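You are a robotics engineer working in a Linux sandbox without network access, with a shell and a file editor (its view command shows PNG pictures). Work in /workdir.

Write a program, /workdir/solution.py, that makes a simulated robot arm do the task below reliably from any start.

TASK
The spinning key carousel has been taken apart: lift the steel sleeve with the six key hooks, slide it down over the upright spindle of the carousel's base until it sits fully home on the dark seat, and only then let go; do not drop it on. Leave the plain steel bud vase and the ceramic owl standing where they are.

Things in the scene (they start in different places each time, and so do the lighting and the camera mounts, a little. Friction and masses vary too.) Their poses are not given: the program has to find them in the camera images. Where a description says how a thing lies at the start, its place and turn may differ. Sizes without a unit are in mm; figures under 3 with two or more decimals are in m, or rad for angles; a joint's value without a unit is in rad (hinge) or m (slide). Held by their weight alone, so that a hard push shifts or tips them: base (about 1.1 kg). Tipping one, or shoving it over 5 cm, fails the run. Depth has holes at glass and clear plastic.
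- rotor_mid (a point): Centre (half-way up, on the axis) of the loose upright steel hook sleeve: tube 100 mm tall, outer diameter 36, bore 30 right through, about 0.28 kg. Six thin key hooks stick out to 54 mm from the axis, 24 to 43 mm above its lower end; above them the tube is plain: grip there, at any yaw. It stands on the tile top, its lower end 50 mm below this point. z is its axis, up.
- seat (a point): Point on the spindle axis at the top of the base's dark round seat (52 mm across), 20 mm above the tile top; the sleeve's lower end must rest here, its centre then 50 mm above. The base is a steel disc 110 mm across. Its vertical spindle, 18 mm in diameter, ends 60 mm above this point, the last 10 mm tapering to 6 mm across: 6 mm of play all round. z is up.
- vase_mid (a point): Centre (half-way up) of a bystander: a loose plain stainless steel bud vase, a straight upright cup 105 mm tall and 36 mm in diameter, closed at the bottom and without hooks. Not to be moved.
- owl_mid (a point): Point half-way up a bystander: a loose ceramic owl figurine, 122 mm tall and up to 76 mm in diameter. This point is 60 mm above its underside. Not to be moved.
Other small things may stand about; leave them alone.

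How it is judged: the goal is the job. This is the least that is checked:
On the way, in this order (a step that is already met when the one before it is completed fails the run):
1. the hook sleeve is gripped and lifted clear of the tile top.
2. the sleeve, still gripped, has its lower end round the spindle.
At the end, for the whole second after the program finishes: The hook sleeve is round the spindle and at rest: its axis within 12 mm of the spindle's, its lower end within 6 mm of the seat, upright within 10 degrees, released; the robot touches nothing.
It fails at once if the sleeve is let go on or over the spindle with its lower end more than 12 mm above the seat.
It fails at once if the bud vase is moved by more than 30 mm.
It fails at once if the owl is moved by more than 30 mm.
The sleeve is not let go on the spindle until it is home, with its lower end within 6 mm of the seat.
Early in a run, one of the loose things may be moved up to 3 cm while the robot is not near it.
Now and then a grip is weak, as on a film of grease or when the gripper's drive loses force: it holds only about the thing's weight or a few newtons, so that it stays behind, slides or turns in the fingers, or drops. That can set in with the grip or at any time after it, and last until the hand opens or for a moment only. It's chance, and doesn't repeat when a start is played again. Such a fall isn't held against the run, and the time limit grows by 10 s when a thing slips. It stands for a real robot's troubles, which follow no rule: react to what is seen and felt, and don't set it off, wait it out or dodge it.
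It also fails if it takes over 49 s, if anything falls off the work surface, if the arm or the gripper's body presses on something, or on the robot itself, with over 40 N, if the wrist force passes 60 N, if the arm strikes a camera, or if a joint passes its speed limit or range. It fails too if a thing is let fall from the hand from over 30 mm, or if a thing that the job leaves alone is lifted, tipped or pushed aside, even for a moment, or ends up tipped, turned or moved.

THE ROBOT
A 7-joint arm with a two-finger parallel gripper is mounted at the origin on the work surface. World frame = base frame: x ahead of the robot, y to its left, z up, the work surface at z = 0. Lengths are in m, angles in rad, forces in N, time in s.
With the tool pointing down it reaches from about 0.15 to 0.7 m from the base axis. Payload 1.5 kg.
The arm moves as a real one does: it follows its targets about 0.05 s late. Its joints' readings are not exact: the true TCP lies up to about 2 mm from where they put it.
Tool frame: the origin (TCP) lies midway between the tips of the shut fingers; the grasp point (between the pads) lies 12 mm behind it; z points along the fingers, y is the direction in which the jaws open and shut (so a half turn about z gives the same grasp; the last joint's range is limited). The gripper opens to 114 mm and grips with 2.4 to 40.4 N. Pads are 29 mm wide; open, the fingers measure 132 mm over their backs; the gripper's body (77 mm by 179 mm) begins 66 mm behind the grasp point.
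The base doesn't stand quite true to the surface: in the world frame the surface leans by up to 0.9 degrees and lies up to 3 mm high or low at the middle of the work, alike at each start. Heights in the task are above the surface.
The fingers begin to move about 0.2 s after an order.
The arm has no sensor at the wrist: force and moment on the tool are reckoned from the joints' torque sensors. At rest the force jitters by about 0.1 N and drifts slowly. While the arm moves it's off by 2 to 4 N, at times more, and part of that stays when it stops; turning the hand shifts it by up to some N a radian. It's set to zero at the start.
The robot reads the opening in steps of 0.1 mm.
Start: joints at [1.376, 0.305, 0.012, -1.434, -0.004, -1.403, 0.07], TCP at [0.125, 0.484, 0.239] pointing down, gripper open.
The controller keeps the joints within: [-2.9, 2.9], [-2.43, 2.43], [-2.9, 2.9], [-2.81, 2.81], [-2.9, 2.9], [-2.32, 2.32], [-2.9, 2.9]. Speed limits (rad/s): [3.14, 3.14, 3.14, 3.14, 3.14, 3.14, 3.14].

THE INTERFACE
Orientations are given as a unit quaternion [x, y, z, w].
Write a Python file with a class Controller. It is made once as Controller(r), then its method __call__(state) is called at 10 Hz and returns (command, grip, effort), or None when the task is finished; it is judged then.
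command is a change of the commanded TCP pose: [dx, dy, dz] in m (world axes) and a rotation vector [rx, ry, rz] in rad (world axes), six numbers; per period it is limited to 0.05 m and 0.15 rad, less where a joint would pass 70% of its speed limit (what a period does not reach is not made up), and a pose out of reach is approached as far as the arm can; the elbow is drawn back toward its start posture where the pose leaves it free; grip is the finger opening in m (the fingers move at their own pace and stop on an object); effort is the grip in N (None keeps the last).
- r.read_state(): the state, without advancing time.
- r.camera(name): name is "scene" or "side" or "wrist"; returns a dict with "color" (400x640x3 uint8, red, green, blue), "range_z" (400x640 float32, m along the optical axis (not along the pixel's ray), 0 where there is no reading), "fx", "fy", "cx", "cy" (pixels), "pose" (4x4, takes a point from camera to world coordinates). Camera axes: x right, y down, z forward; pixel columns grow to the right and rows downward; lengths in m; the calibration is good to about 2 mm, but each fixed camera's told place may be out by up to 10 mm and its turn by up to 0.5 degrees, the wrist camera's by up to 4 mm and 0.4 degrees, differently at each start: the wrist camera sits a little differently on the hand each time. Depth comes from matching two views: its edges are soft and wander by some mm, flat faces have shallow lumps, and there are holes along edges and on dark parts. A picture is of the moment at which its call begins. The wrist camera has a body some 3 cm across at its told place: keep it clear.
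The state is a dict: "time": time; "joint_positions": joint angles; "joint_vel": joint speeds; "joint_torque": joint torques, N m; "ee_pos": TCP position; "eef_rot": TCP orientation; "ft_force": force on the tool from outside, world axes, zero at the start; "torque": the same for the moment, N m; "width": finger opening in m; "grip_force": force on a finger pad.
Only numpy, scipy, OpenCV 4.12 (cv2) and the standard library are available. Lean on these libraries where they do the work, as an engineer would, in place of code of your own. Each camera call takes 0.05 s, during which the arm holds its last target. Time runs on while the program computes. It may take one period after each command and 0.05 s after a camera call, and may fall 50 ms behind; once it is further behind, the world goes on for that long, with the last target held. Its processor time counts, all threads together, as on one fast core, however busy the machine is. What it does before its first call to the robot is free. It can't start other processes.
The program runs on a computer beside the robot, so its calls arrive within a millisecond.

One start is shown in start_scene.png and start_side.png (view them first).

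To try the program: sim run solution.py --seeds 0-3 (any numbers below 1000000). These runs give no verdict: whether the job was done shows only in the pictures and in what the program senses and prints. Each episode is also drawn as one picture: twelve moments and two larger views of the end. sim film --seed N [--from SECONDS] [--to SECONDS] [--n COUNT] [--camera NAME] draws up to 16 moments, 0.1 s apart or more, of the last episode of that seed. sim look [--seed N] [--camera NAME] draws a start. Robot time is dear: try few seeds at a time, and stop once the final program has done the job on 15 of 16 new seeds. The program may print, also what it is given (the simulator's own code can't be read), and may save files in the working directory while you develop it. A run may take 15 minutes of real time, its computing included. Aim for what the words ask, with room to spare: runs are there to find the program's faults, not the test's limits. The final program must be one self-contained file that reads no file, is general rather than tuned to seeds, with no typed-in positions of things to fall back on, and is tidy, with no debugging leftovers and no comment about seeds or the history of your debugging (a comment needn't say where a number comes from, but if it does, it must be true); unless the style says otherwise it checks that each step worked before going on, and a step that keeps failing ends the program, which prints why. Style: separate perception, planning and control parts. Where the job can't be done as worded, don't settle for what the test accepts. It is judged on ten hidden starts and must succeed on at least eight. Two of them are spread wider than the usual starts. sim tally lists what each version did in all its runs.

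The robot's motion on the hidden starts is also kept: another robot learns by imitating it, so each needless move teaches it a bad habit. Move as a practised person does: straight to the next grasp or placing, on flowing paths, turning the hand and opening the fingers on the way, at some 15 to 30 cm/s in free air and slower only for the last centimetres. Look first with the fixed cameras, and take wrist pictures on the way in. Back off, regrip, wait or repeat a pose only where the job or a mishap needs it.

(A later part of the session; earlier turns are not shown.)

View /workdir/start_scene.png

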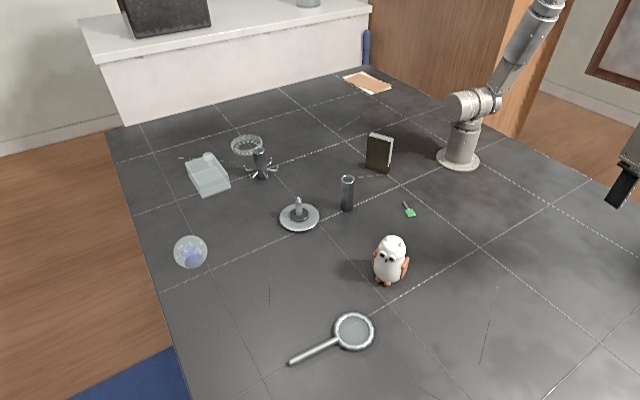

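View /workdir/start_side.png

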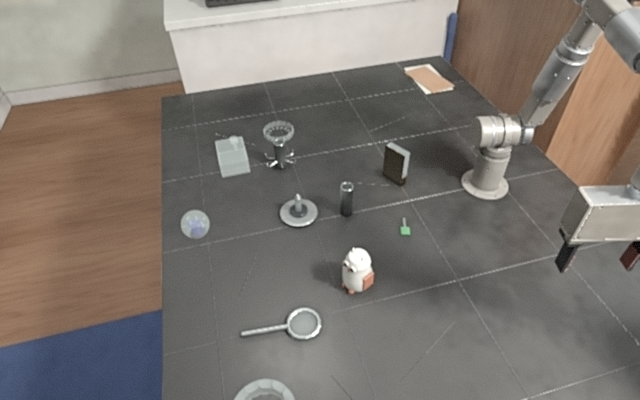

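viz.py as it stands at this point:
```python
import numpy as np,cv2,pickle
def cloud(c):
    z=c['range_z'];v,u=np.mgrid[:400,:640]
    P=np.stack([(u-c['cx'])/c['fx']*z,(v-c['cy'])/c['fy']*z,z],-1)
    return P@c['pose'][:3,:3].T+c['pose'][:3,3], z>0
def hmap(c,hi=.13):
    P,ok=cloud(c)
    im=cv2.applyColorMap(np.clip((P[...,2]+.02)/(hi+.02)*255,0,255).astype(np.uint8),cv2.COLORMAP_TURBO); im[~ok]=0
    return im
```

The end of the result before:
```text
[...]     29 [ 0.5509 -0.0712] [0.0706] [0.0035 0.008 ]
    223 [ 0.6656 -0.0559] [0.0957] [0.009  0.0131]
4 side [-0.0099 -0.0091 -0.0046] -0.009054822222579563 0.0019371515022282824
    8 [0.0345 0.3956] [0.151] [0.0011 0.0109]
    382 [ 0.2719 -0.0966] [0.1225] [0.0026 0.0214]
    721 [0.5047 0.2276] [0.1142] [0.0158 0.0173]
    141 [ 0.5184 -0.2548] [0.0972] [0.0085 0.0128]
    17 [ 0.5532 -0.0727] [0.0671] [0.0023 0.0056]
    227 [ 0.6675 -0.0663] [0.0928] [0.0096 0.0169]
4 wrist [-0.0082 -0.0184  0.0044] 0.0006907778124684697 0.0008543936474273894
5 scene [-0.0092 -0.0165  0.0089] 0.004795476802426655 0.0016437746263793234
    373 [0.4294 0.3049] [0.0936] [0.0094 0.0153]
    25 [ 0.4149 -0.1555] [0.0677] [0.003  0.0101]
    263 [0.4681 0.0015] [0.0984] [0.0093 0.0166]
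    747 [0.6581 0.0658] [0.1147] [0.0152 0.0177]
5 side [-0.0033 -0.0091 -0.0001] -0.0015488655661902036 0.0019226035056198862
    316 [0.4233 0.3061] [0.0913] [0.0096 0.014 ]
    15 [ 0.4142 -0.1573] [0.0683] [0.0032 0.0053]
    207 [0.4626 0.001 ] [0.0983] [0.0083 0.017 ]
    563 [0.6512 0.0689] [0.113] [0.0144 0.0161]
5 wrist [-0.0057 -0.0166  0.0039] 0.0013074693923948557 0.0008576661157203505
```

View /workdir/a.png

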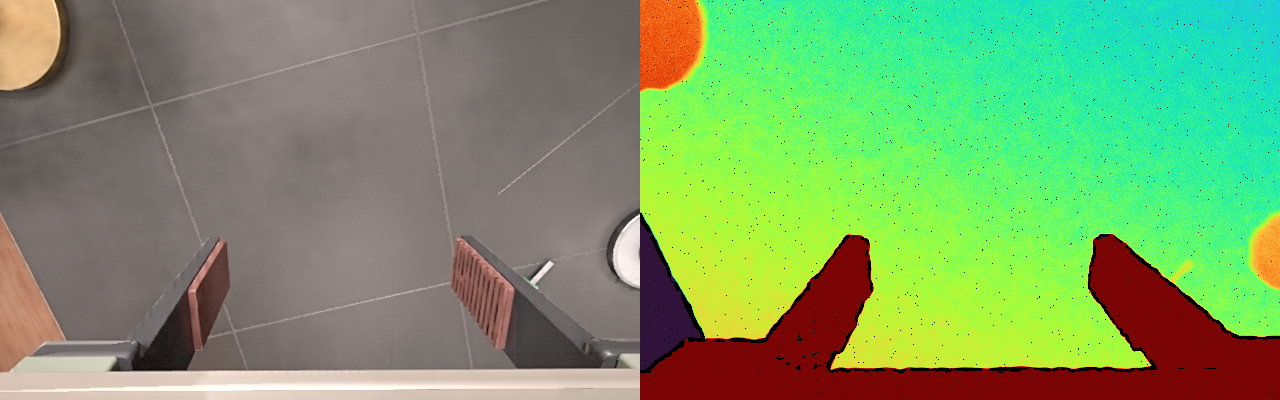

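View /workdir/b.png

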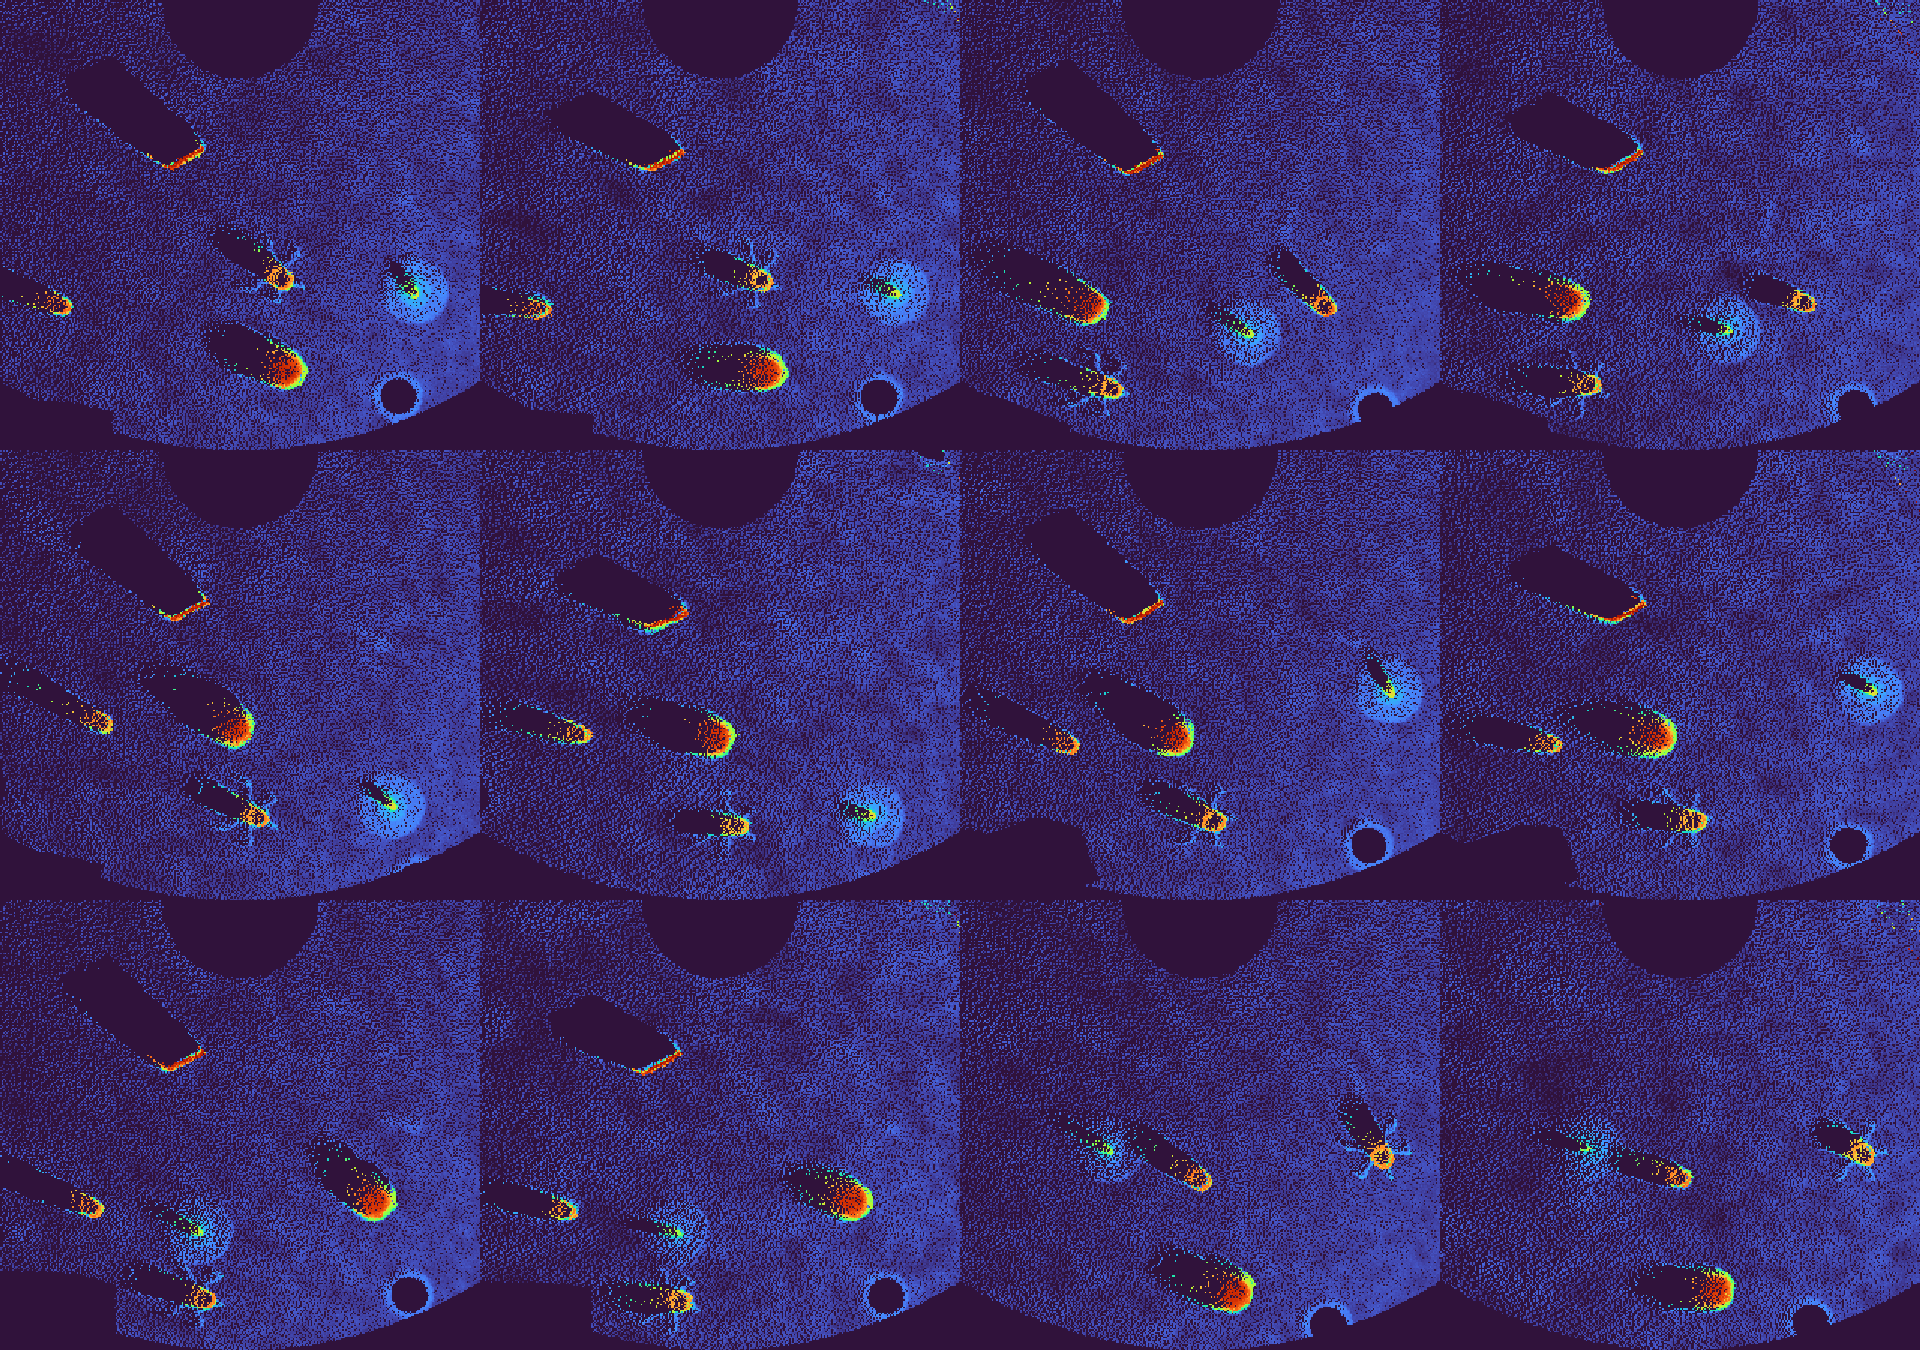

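```bash
cd /workdir; cat > probe.py <<'E'
import numpy as np, pickle
from scipy.spatial.transform import Rotation as R
class Controller:
    def __init__(s, r):
        s.r=r; s.g=s.run(); s.log=[]; s.pics=[]; s.w=.075
    def __call__(s, st):
        s.st=st
        o=next(s.g,None)
        s.log.append((st,o,s.p.copy()))
        if o is None: pickle.dump((s.log,s.pics),open('/workdir/data/probe.pkl','wb'))
        return o
    def pic(s):
        st=s.r.read_state(); s.pics.append((st,s.r.camera('wrist')))
    def go(s,p,n,rot=np.zeros(3),pics=()):
        p0=s.p.copy();a0=0
        for i in range(1,n+1):
            if i in pics: s.pic()
            t=i/n;a=t*t*(3-2*t);q=p0+(np.array(p)-p0)*a;d=q-s.p;s.p=q
            yield np.r_[d,rot*(a-a0)],s.w,25.
            a0=a
    def run(s):
        s.p=s.st['ee_pos'].copy()
        Rg=R.from_euler('z',.6)*R.from_euler('x',np.pi)
        rot=(Rg*R.from_quat(s.st['eef_rot']).inv()).as_rotvec()
        S=np.array([.466,.069]);B=np.array([.488,.291])
        s.pic()
        yield from s.go([*S,.17],24,rot,(15,18,21,24))
        yield from s.go(s.p,3);s.pic()
        yield from s.go([*S,.12],5);yield from s.go(s.p,2);s.pic()
        yield from s.go([*S,.065],6)
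        s.w=0
        yield from s.go(s.p,10,pics=(2,10))
        yield from s.go([*S,.175],8,pics=(5,))
        yield from s.go([*B,.175],14,pics=(3,7,10,12))
        yield from s.go(s.p,3);s.pic()
        yield from s.go([*B,.155],4);s.pic()
        f0=s.st['ft_force'][2]
        while s.p[2]>.075 and s.st['ft_force'][2]-f0<10:
            yield from s.go(s.p-[0,0,.004 if .1<s.p[2]<.135 else .0015],1)
        yield from s.go(s.p,4);s.pic()
        s.w=.07
        yield from s.go(s.p,7)
        yield from s.go([*B,.18],8);s.pic()
E
sim run probe.py --seeds 0; python3 - <<'E'
from viz import *
np.set_printoptions(precision=1,suppress=True,linewidth=160)
log,pics=pickle.load(open('data/probe.pkl','rb'))
prev=log[0][0]['ee_pos']
for st,o,p in log:
    print('%.2f'%st['time'],st['ee_pos']*1e3,(prev-st['ee_pos'])*1e3,o and o[0][:3]*1e3,st['ft_force'],'%.1f %.1f'%(st['width']*1e3,st['grip_force']));prev=p
ims=[c['color'][...,::-1] for s,c in pics];print(len(ims))
for f,idx in(('a',[1,2,5,6,7,8]),('b',[10,11,12,14,16,17])):
    cv2.imwrite(f+'.png',np.vstack([np.hstack([np.vstack([ims[i],hmap(pics[i][1],.13 if f=='a' else .2)]) for i in idx[k:k+3]]) for k in(0,3)]))
E
```

View /workdir/a.png

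View /workdir/b.png

```text
seed 0: ran (13.4 s)
  peaks (forces smoothed over 0.04 s; joint_speed as a share of its limit): {'wrist_N': 9.35, 'joint_speed': 0.47}
seed 0 drawn, picture: /workdir/pics/film_7_0.png
1 run
0.00 [121.2 483.  236.5] [0. 0. 0.] [ 1.7 -2.1 -0.3] [0. 0. 0.] 114.2 0.0
0.15 [121.1 483.  237. ] [ 1.8 -2.1 -0.9] [ 5. -6. -1.] [-1.2  0.4  0. ] 114.2 0.0
0.25 [125.4 480.8 237.1] [ 2.6 -6.  -1.9] [ 8.  -9.6 -1.5] [-0.5  1.2 -0.7] 114.2 0.0
0.35 [134.  471.8 236.1] [ 2.  -6.6 -2.5] [ 10.7 -12.9  -2.1] [-1.   1.2  0.5] 107.3 0.0
0.45 [144.6 459.9 234.5] [ 2.1 -7.6 -2.9] [ 13.1 -15.8  -2.5] [-1.7  0.2 -0.7] 96.5 0.0
0.55 [157.3 445.3 232.3] [ 2.5 -8.8 -3.3] [ 15.2 -18.3  -2.9] [-0.6  1.5 -0.8] 85.3 0.0
0.65 [171.8 428.1 229.7] [ 3.2 -9.8 -3.6] [ 17.  -20.4  -3.3] [-0.5  1.5  0.5] 76.6 0.0
0.75 [188.2 408.7 226.6] [  3.9 -10.8  -3.8] [ 18.5 -22.2  -3.6] [-0.5  1.2 -0.6] 75.2 0.0
0.85 [206.  387.  223.3] [  4.5 -11.4  -4. ] [ 19.7 -23.7  -3.8] [ 1.2  0.4 -0.2] 75.1 0.0
0.95 [225.1 363.7 219.7] [  5.2 -11.7  -4.2] [ 20.6 -24.7  -4. ] [-0.5  0.6 -0.4] 75.0 0.0
1.05 [245.  338.9 215.8] [  5.9 -11.7  -4.4] [ 21.2 -25.5  -4.1] [ 0.8  0.3 -1.7] 75.0 0.0
1.15 [265.5 313.2 211.8] [  6.6 -11.4  -4.5] [ 21.5 -25.8  -4.1] [ 0.5 -0.4 -0.6] 75.0 0.0
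1.25 [286.8 287.7 207.7] [  6.8 -11.7  -4.5] [ 21.5 -25.8  -4.1] [ 0.7 -0.9  0.6] 75.0 0.0
1.35 [308.4 262.2 204.9] [  6.7 -12.   -5.8] [ 21.2 -25.5  -4.1] [ 0.2 -0.3 -0.8] 75.0 0.0
1.45 [329.5 236.2 201.5] [  6.8 -11.4  -6.5] [ 20.6 -24.7  -4. ] [ 0.5 -0.3 -1.5] 75.0 0.0
1.60 [346.7 212.1 195.9] [ 10.2 -12.1  -4.9] [ 19.7 -23.7  -3.8] [-0.5  0.7 -2.2] 75.0 0.0
1.70 [369.1 187.8 191.5] [  7.5 -11.5  -4.3] [ 18.5 -22.2  -3.6] [ 0.1 -0.2 -0.2] 75.0 0.0
1.80 [387.1 161.6 187.8] [ 8.  -7.5 -4.1] [ 17.  -20.4  -3.3] [ 1.7 -2.9 -0.7] 75.0 0.0
1.95 [403.5 144.4 184.2] [  8.7 -10.7  -3.8] [ 15.2 -18.3  -2.9] [ 1.   3.  -1.9] 75.0 0.0
2.05 [421.6 125.4 181.3] [  5.7 -10.   -3.9] [ 13.1 -15.8  -2.5] [ 2.  -0.5 -0.3] 75.0 0.0
2.15 [435.6 106.4 178.5] [ 4.9 -6.8 -3.6] [ 10.7 -12.9  -2.1] [ 0.7  0.6 -0.3] 75.0 0.0
2.30 [446.3  94.4 176.2] [ 4.9 -7.6 -3.4] [ 8.  -9.6 -1.5] [ 0.7  2.3 -1.5] 75.0 0.0
2.40 [457.3  83.5 174.6] [ 1.9 -6.3 -3.3] [ 5. -6. -1.] [ 1.4  1.  -1.5] 75.0 0.0
2.50 [464.   72.4 173.4] [ 0.3 -1.3 -3.1] [ 1.7 -2.1 -0.3] [ 2.1 -2.7 -1.9] 75.0 0.0
2.65 [466.5  71.3 172.5] [-0.5 -2.3 -2.5] [0. 0. 0.] [ 1.5 -1.2 -0.7] 75.0 0.0
2.75 [469.4  70.4 172. ] [-3.4 -1.4 -2. ] [0. 0. 0.] [ 1.2 -1.4 -0.1] 75.0 0.0
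2.85 [470.1  70.6 171.4] [-4.1 -1.6 -1.4] [0. 0. 0.] [ 1.2 -1.7 -0.5] 75.0 0.0
2.95 [469.8  70.6 170.9] [-3.8 -1.6 -0.9] [ 0.   0.  -5.2] [ 2.5 -0.8 -0. ] 75.0 0.0
3.10 [471.8  70.7 169.4] [-5.8 -1.7 -4.6] [  0.    0.  -12.4] [ 2.1 -1.1 -0.3] 75.0 0.0
3.20 [472.6  70.8 162.4] [ -6.6  -1.8 -10. ] [  0.    0.  -14.8] [ 1.2 -1.   0.2] 75.0 0.0
3.30 [470.   70.2 149.2] [ -4.   -1.2 -11.6] [  0.    0.  -12.4] [ 0.1 -0.9 -1.8] 75.0 0.0
3.40 [470.   70.1 135.6] [ -4.   -1.1 -10.4] [ 0.   0.  -5.2] [ 0.  -0.4  0.1] 75.0 0.0
3.50 [469.6  70.3 126.4] [-3.6 -1.3 -6.4] [0. 0. 0.] [ 0.7  0.1 -0.2] 75.0 0.0
3.60 [470.   70.5 123.4] [-4.  -1.5 -3.4] [0. 0. 0.] [ 1.2 -1.1 -1.1] 75.0 0.0
3.70 [470.   70.3 122.6] [-4.  -1.3 -2.6] [ 0.   0.  -4.1] [ 1.4 -0.9 -0.9] 75.0 0.0
3.85 [470.5  70.2 120.6] [-4.5 -1.2 -4.6] [  0.    0.  -10.2] [ 1.  -1.9  0.7] 75.0 0.0
3.95 [470.6  70.2 113.5] [-4.6 -1.2 -7.7] [  0.    0.  -13.2] [ 1.2 -1.5  0.2] 75.0 0.0
4.05 [470.1  70.  101.2] [-4.1 -1.  -8.7] [  0.    0.  -13.2] [ 1.5 -0.  -0.9] 75.0 0.0
4.15 [469.8  69.8  87.6] [-3.8 -0.8 -8.3] [  0.    0.  -10.2] [ 1.6  0.8 -0.1] 75.0 0.0
4.25 [469.5  69.9  75.7] [-3.5 -0.9 -6.6] [ 0.   0.  -4.1] [ 3.1 -1.2  0.2] 75.0 0.0
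4.35 [469.4  70.   68.5] [-3.4 -1.  -3.5] [0. 0. 0.] [ 0.7 -2.  -2.4] 75.0 0.0
4.45 [469.4  70.3  66.7] [-3.4 -1.3 -1.7] [0. 0. 0.] [ 1.2 -0.8 -0.9] 75.0 0.0
4.60 [469.9  70.2  66.3] [-3.9 -1.2 -1.3] [0. 0. 0.] [ 1.4 -1.3  0.1] 72.5 0.0
4.70 [469.4  70.1  65.8] [-3.4 -1.1 -0.8] [0. 0. 0.] [ 0.9 -0.8  0.2] 62.7 0.0
4.80 [469.4  70.   65.3] [-3.4 -1.  -0.3] [0. 0. 0.] [ 0.9 -1.  -0.7] 51.6 0.0
4.90 [469.   70.5  65.4] [-3.  -1.5 -0.4] [0. 0. 0.] [ 0.6 -0.2 -1. ] 40.4 0.3
5.00 [469.3  70.8  65.5] [-3.3 -1.8 -0.5] [0. 0. 0.] [ 0.7 -1.1 -3.7] 35.3 24.5
5.10 [468.8  69.7  65.6] [-2.8 -0.7 -0.6] [0. 0. 0.] [ 0.6 -1.3 -3.5] 35.3 24.5
5.20 [469.1  69.7  66. ] [-3.1 -0.7 -1. ] [0. 0. 0.] [ 0.4 -1.9 -2.9] 35.3 24.5
5.30 [469.4  69.9  66.4] [-3.4 -0.9 -1.4] [0. 0. 0.] [ 1.7 -1.3 -3.5] 35.3 24.5
5.45 [469.7  70.   66.8] [-3.7 -1.  -1.8] [0.  0.  4.7] [ 1.5 -1.7 -3.3] 35.3 24.5
5.55 [469.2  70.   68.5] [-3.2 -1.   1.2] [ 0.   0.  12.5] [ 2.2 -0.  -3.6] 35.3 24.5
5.65 [465.8  69.4  76.1] [ 0.2 -0.4  6.1] [ 0.   0.  17.6] [-0.1 -1.8 -4. ] 35.3 24.5
5.75 [467.5  69.5  91.8] [-1.5 -0.5  8. ] [ 0.   0.  20.2] [ 2.2 -0.1 -4. ] 35.3 24.5
5.85 [467.6  69.6 111.2] [-1.6 -0.6  8.8] [ 0.   0.  20.2] [ 1.8 -0.2 -4.7] 35.3 24.5
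6.00 [469.2  70.3 131. ] [-3.2 -1.3  9.2] [ 0.   0.  17.6] [ 2.8  0.1 -6.9] 35.3 24.5
6.10 [467.8  70.  150.2] [-1.8 -1.   7.6] [ 0.   0.  12.5] [ 1.4  0.2 -3.9] 35.3 24.5
6.20 [470.4  69.9 166. ] [-4.4 -0.9  4.3] [0.  0.  4.7] [ 3.3 -1.4 -3.7] 35.3 24.5
6.30 [469.3  69.9 174.8] [-3.3 -0.9  0.2] [0.3 3.2 0. ] [ 1.6 -0.  -3.2] 35.3 24.5
6.40 [468.7  70.7 176.6] [-2.4  1.6 -1.6] [0.9 9.1 0. ] [ 2.3 -2.1 -3.8] 35.3 24.5
6.50 [469.6  75.8 178. ] [-2.3  5.5 -3. ] [ 1.4 13.9  0. ] [ 0.3 -3.4 -3.5] 35.3 24.5
6.65 [471.2  89.7 178.9] [-2.6  5.5 -3.9] [ 1.8 17.8  0. ] [ 1.6 -1.4 -3.3] 35.3 24.5
6.75 [473.6 100.9 178.7] [-3.2 12.1 -3.7] [ 2.1 20.7  0. ] [ 1.3 -2.3 -3.3] 35.3 24.5
6.85 [475.5 121.9 178.5] [-3.1 11.9 -3.5] [ 2.2 22.7  0. ] [ 2.3 -1.8 -3.3] 35.3 24.5
6.95 [477.  147.2 178.3] [-2.4  9.2 -3.3] [ 2.3 23.6  0. ] [ 0.5 -2.7 -3.1] 35.3 24.5
7.10 [479.3 166.  178.7] [-2.3 14.  -3.7] [ 2.3 23.6  0. ] [-1.5 -3.3 -1.8] 35.3 24.6
7.20 [484.8 185.1 178.6] [-5.4 18.5 -3.6] [ 2.2 22.7  0. ] [ 3.3 -1.6 -2.9] 35.3 24.5
7.30 [484.3 216.8 178. ] [-2.7  9.5 -3. ] [ 2.1 20.7  0. ] [ 2.3 -2.2 -4.4] 35.3 24.5
7.45 [485.6 233.5 178.4] [-2.  13.5 -3.4] [ 1.8 17.8  0. ] [-0.3 -6.1 -3.9] 35.3 24.6
7.55 [492.9 248.2 178.4] [-7.5 16.6 -3.4] [ 1.4 13.9  0. ] [ 2.9 -1.9 -2.9] 35.3 24.5
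7.70 [486.7 272.3 177.6] [ 0.1  6.4 -2.6] [0.9 9.1 0. ] [-0.4 -3.5 -4.1] 35.3 24.6
7.80 [494.8 282.6 177.3] [-7.1  5.2 -2.3] [0.3 3.2 0. ] [ 4.2 -2.  -3.3] 35.3 24.4
7.90 [491.7 289.9 177.1] [-3.7  1.1 -2.1] [0. 0. 0.] [ 2.8 -0.9 -3.7] 35.3 24.5
8.00 [489.6 293.8 176.8] [-1.6 -2.8 -1.8] [0. 0. 0.] [ 1.  -0.1 -2.9] 35.3 24.5
8.10 [490.9 291.5 177. ] [-2.9 -0.5 -2. ] [0. 0. 0.] [ 2.  -0.  -3.8] 35.3 24.5
8.20 [492.1 290.9 177.1] [-4.1  0.1 -2.1] [ 0.   0.  -3.1] [ 1.6 -1.4 -2.6] 35.3 24.5
8.35 [492.5 293.3 176.8] [-4.5 -2.3 -4.9] [ 0.   0.  -6.9] [ 1.5 -2.2 -3.4] 35.3 24.5
8.45 [493.9 294.1 172.9] [-5.9 -3.1 -7.9] [ 0.   0.  -6.9] [ 2.4 -0.1 -2.1] 35.3 24.5
8.55 [492.8 292.9 164.5] [-4.8 -1.9 -6.4] [ 0.   0.  -3.1] [ 0.8 -0.  -2.9] 35.3 24.5
8.65 [492.8 291.3 158.6] [-4.8 -0.3 -3.6] [ 0.   0.  -1.5] [ 1.4 -1.5 -2.6] 35.3 24.5
8.80 [492.7 291.6 156.5] [-4.7 -0.6 -3. ] [ 0.   0.  -1.5] [ 2.3 -0.8 -3.2] 35.3 24.5
8.90 [492.4 291.8 155. ] [-4.4 -0.8 -3. ] [ 0.   0.  -1.5] [ 1.5 -1.1 -3.5] 35.3 24.5
9.00 [492.2 292.  153.4] [-4.2 -1.  -2.9] [ 0.   0.  -1.5] [ 0.9 -2.  -2.4] 35.3 24.5
9.10 [492.  292.1 151.8] [-4.  -1.1 -2.8] [ 0.   0.  -1.5] [ 0.9 -1.7 -3.8] 35.3 24.5
9.20 [491.9 292.2 150.3] [-3.9 -1.2 -2.8] [ 0.   0.  -1.5] [ 1.8 -1.7 -2.2] 35.3 24.5
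9.30 [491.9 292.2 148.7] [-3.9 -1.2 -2.7] [ 0.   0.  -1.5] [ 2.  -1.2 -2.2] 35.3 24.5
9.40 [491.8 292.2 147.2] [-3.8 -1.2 -2.7] [ 0.   0.  -1.5] [ 1.7 -1.  -3.8] 35.3 24.5
9.50 [491.8 292.2 145.7] [-3.8 -1.2 -2.7] [ 0.   0.  -1.5] [ 2.6 -1.1 -4.4] 35.3 24.5
9.60 [491.8 292.2 144.2] [-3.8 -1.2 -2.7] [ 0.   0.  -1.5] [ 1.1 -1.9 -2.9] 35.3 24.5
9.70 [491.8 292.2 142.7] [-3.8 -1.2 -2.7] [ 0.   0.  -1.5] [ 1.7 -2.7 -3.4] 35.3 24.5
9.80 [492.2 292.3 142. ] [-4.2 -1.3 -3.5] [ 0.   0.  -1.5] [ 1.5 -2.3  0.3] 35.3 24.5
9.90 [492.7 292.7 141.5] [-4.7 -1.7 -4.5] [ 0.   0.  -1.5] [ 1.  -1.9  4.3] 35.3 24.5
10.00 [493.2 293.2 141. ] [-5.2 -2.2 -5.5] [ 0.   0.  -1.5] [ 0.4 -2.6  6.8] 35.3 24.5
10.10 [493.7 293.6 140.7] [-5.7 -2.6 -6.7] [0. 0. 0.] [ 1.3 -0.3 10.2] 35.3 24.5
10.20 [493.9 293.8 140.5] [-5.9 -2.8 -6.5] [0. 0. 0.] [ 1.8 -0.5  9.8] 35.3 24.5
10.30 [493.9 293.8 140.5] [-5.9 -2.8 -6.5] [0. 0. 0.] [ 2.  -0.8  9.9] 35.3 24.5
10.40 [493.9 293.8 140.5] [-5.9 -2.8 -6.5] [0. 0. 0.] [ 1.9 -0.6  9.9] 35.3 24.5
10.50 [493.9 293.8 140.5] [-5.9 -2.8 -6.5] [0. 0. 0.] [ 1.9 -0.5  9.8] 35.3 24.5
10.65 [493.9 293.8 140.5] [-5.9 -2.8 -6.5] [0. 0. 0.] [ 1.9 -0.6  9.9] 35.3 24.5
10.75 [493.9 293.8 140.5] [-5.9 -2.8 -6.5] [0. 0. 0.] [ 1.9 -0.5  9.9] 35.3 24.5
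10.85 [493.3 293.7 137.1] [-5.3 -2.7 -3.1] [0. 0. 0.] [ 1.6  0.  -0.5] 42.2 0.0
10.95 [491.8 291.8 135.8] [-3.8 -0.8 -1.8] [0. 0. 0.] [ 2.8 -0.2  0. ] 53.0 0.0
11.05 [492.7 292.5 135.5] [-4.7 -1.5 -1.5] [0. 0. 0.] [ 1.9 -1.2 -0.3] 64.3 0.0
11.15 [492.4 292.3 135.5] [-4.4 -1.3 -1.5] [0. 0. 0.] [ 0.9 -1.4 -1.2] 69.3 0.0
11.25 [491.5 291.5 135.5] [-3.5 -0.5 -1.5] [0. 0. 2.] [ 0.3 -1.3 -1. ] 69.9 0.0
11.35 [491.9 291.8 135.5] [-3.9 -0.8  0.5] [0.  0.  5.2] [ 0.1 -0.3 -1.4] 70.0 0.0
11.45 [489.7 290.4 136.5] [-1.7  0.6  4.6] [0.  0.  7.4] [ 2.3 -1.2 -1.5] 70.0 0.0
11.55 [489.6 290.9 142. ] [-1.6  0.1  6.5] [0.  0.  8.4] [ 1.4 -0.4 -2.2] 70.0 0.0
11.65 [490.6 291.7 151.7] [-2.6 -0.7  5.3] [0.  0.  8.4] [ 2.4 -1.5 -0.8] 70.0 0.0
11.75 [491.2 292.1 161.8] [-3.2 -1.1  3.7] [0.  0.  7.4] [ 1.2 -1.3 -1.2] 70.0 0.0
11.85 [491.3 292.  170.8] [-3.3 -1.   2. ] [0.  0.  5.2] [ 1.8 -1.7 -1.5] 70.0 0.0
11.95 [491.7 292.1 177.6] [-3.7 -1.1  0.4] [0. 0. 2.] [ 3.1 -1.1 -1.1] 70.0 0.0
12.05 [491.9 292.2 181.4] [-3.9 -1.2 -1.4] None [ 1.4 -1.3 -1.6] 70.0 0.0
18
```

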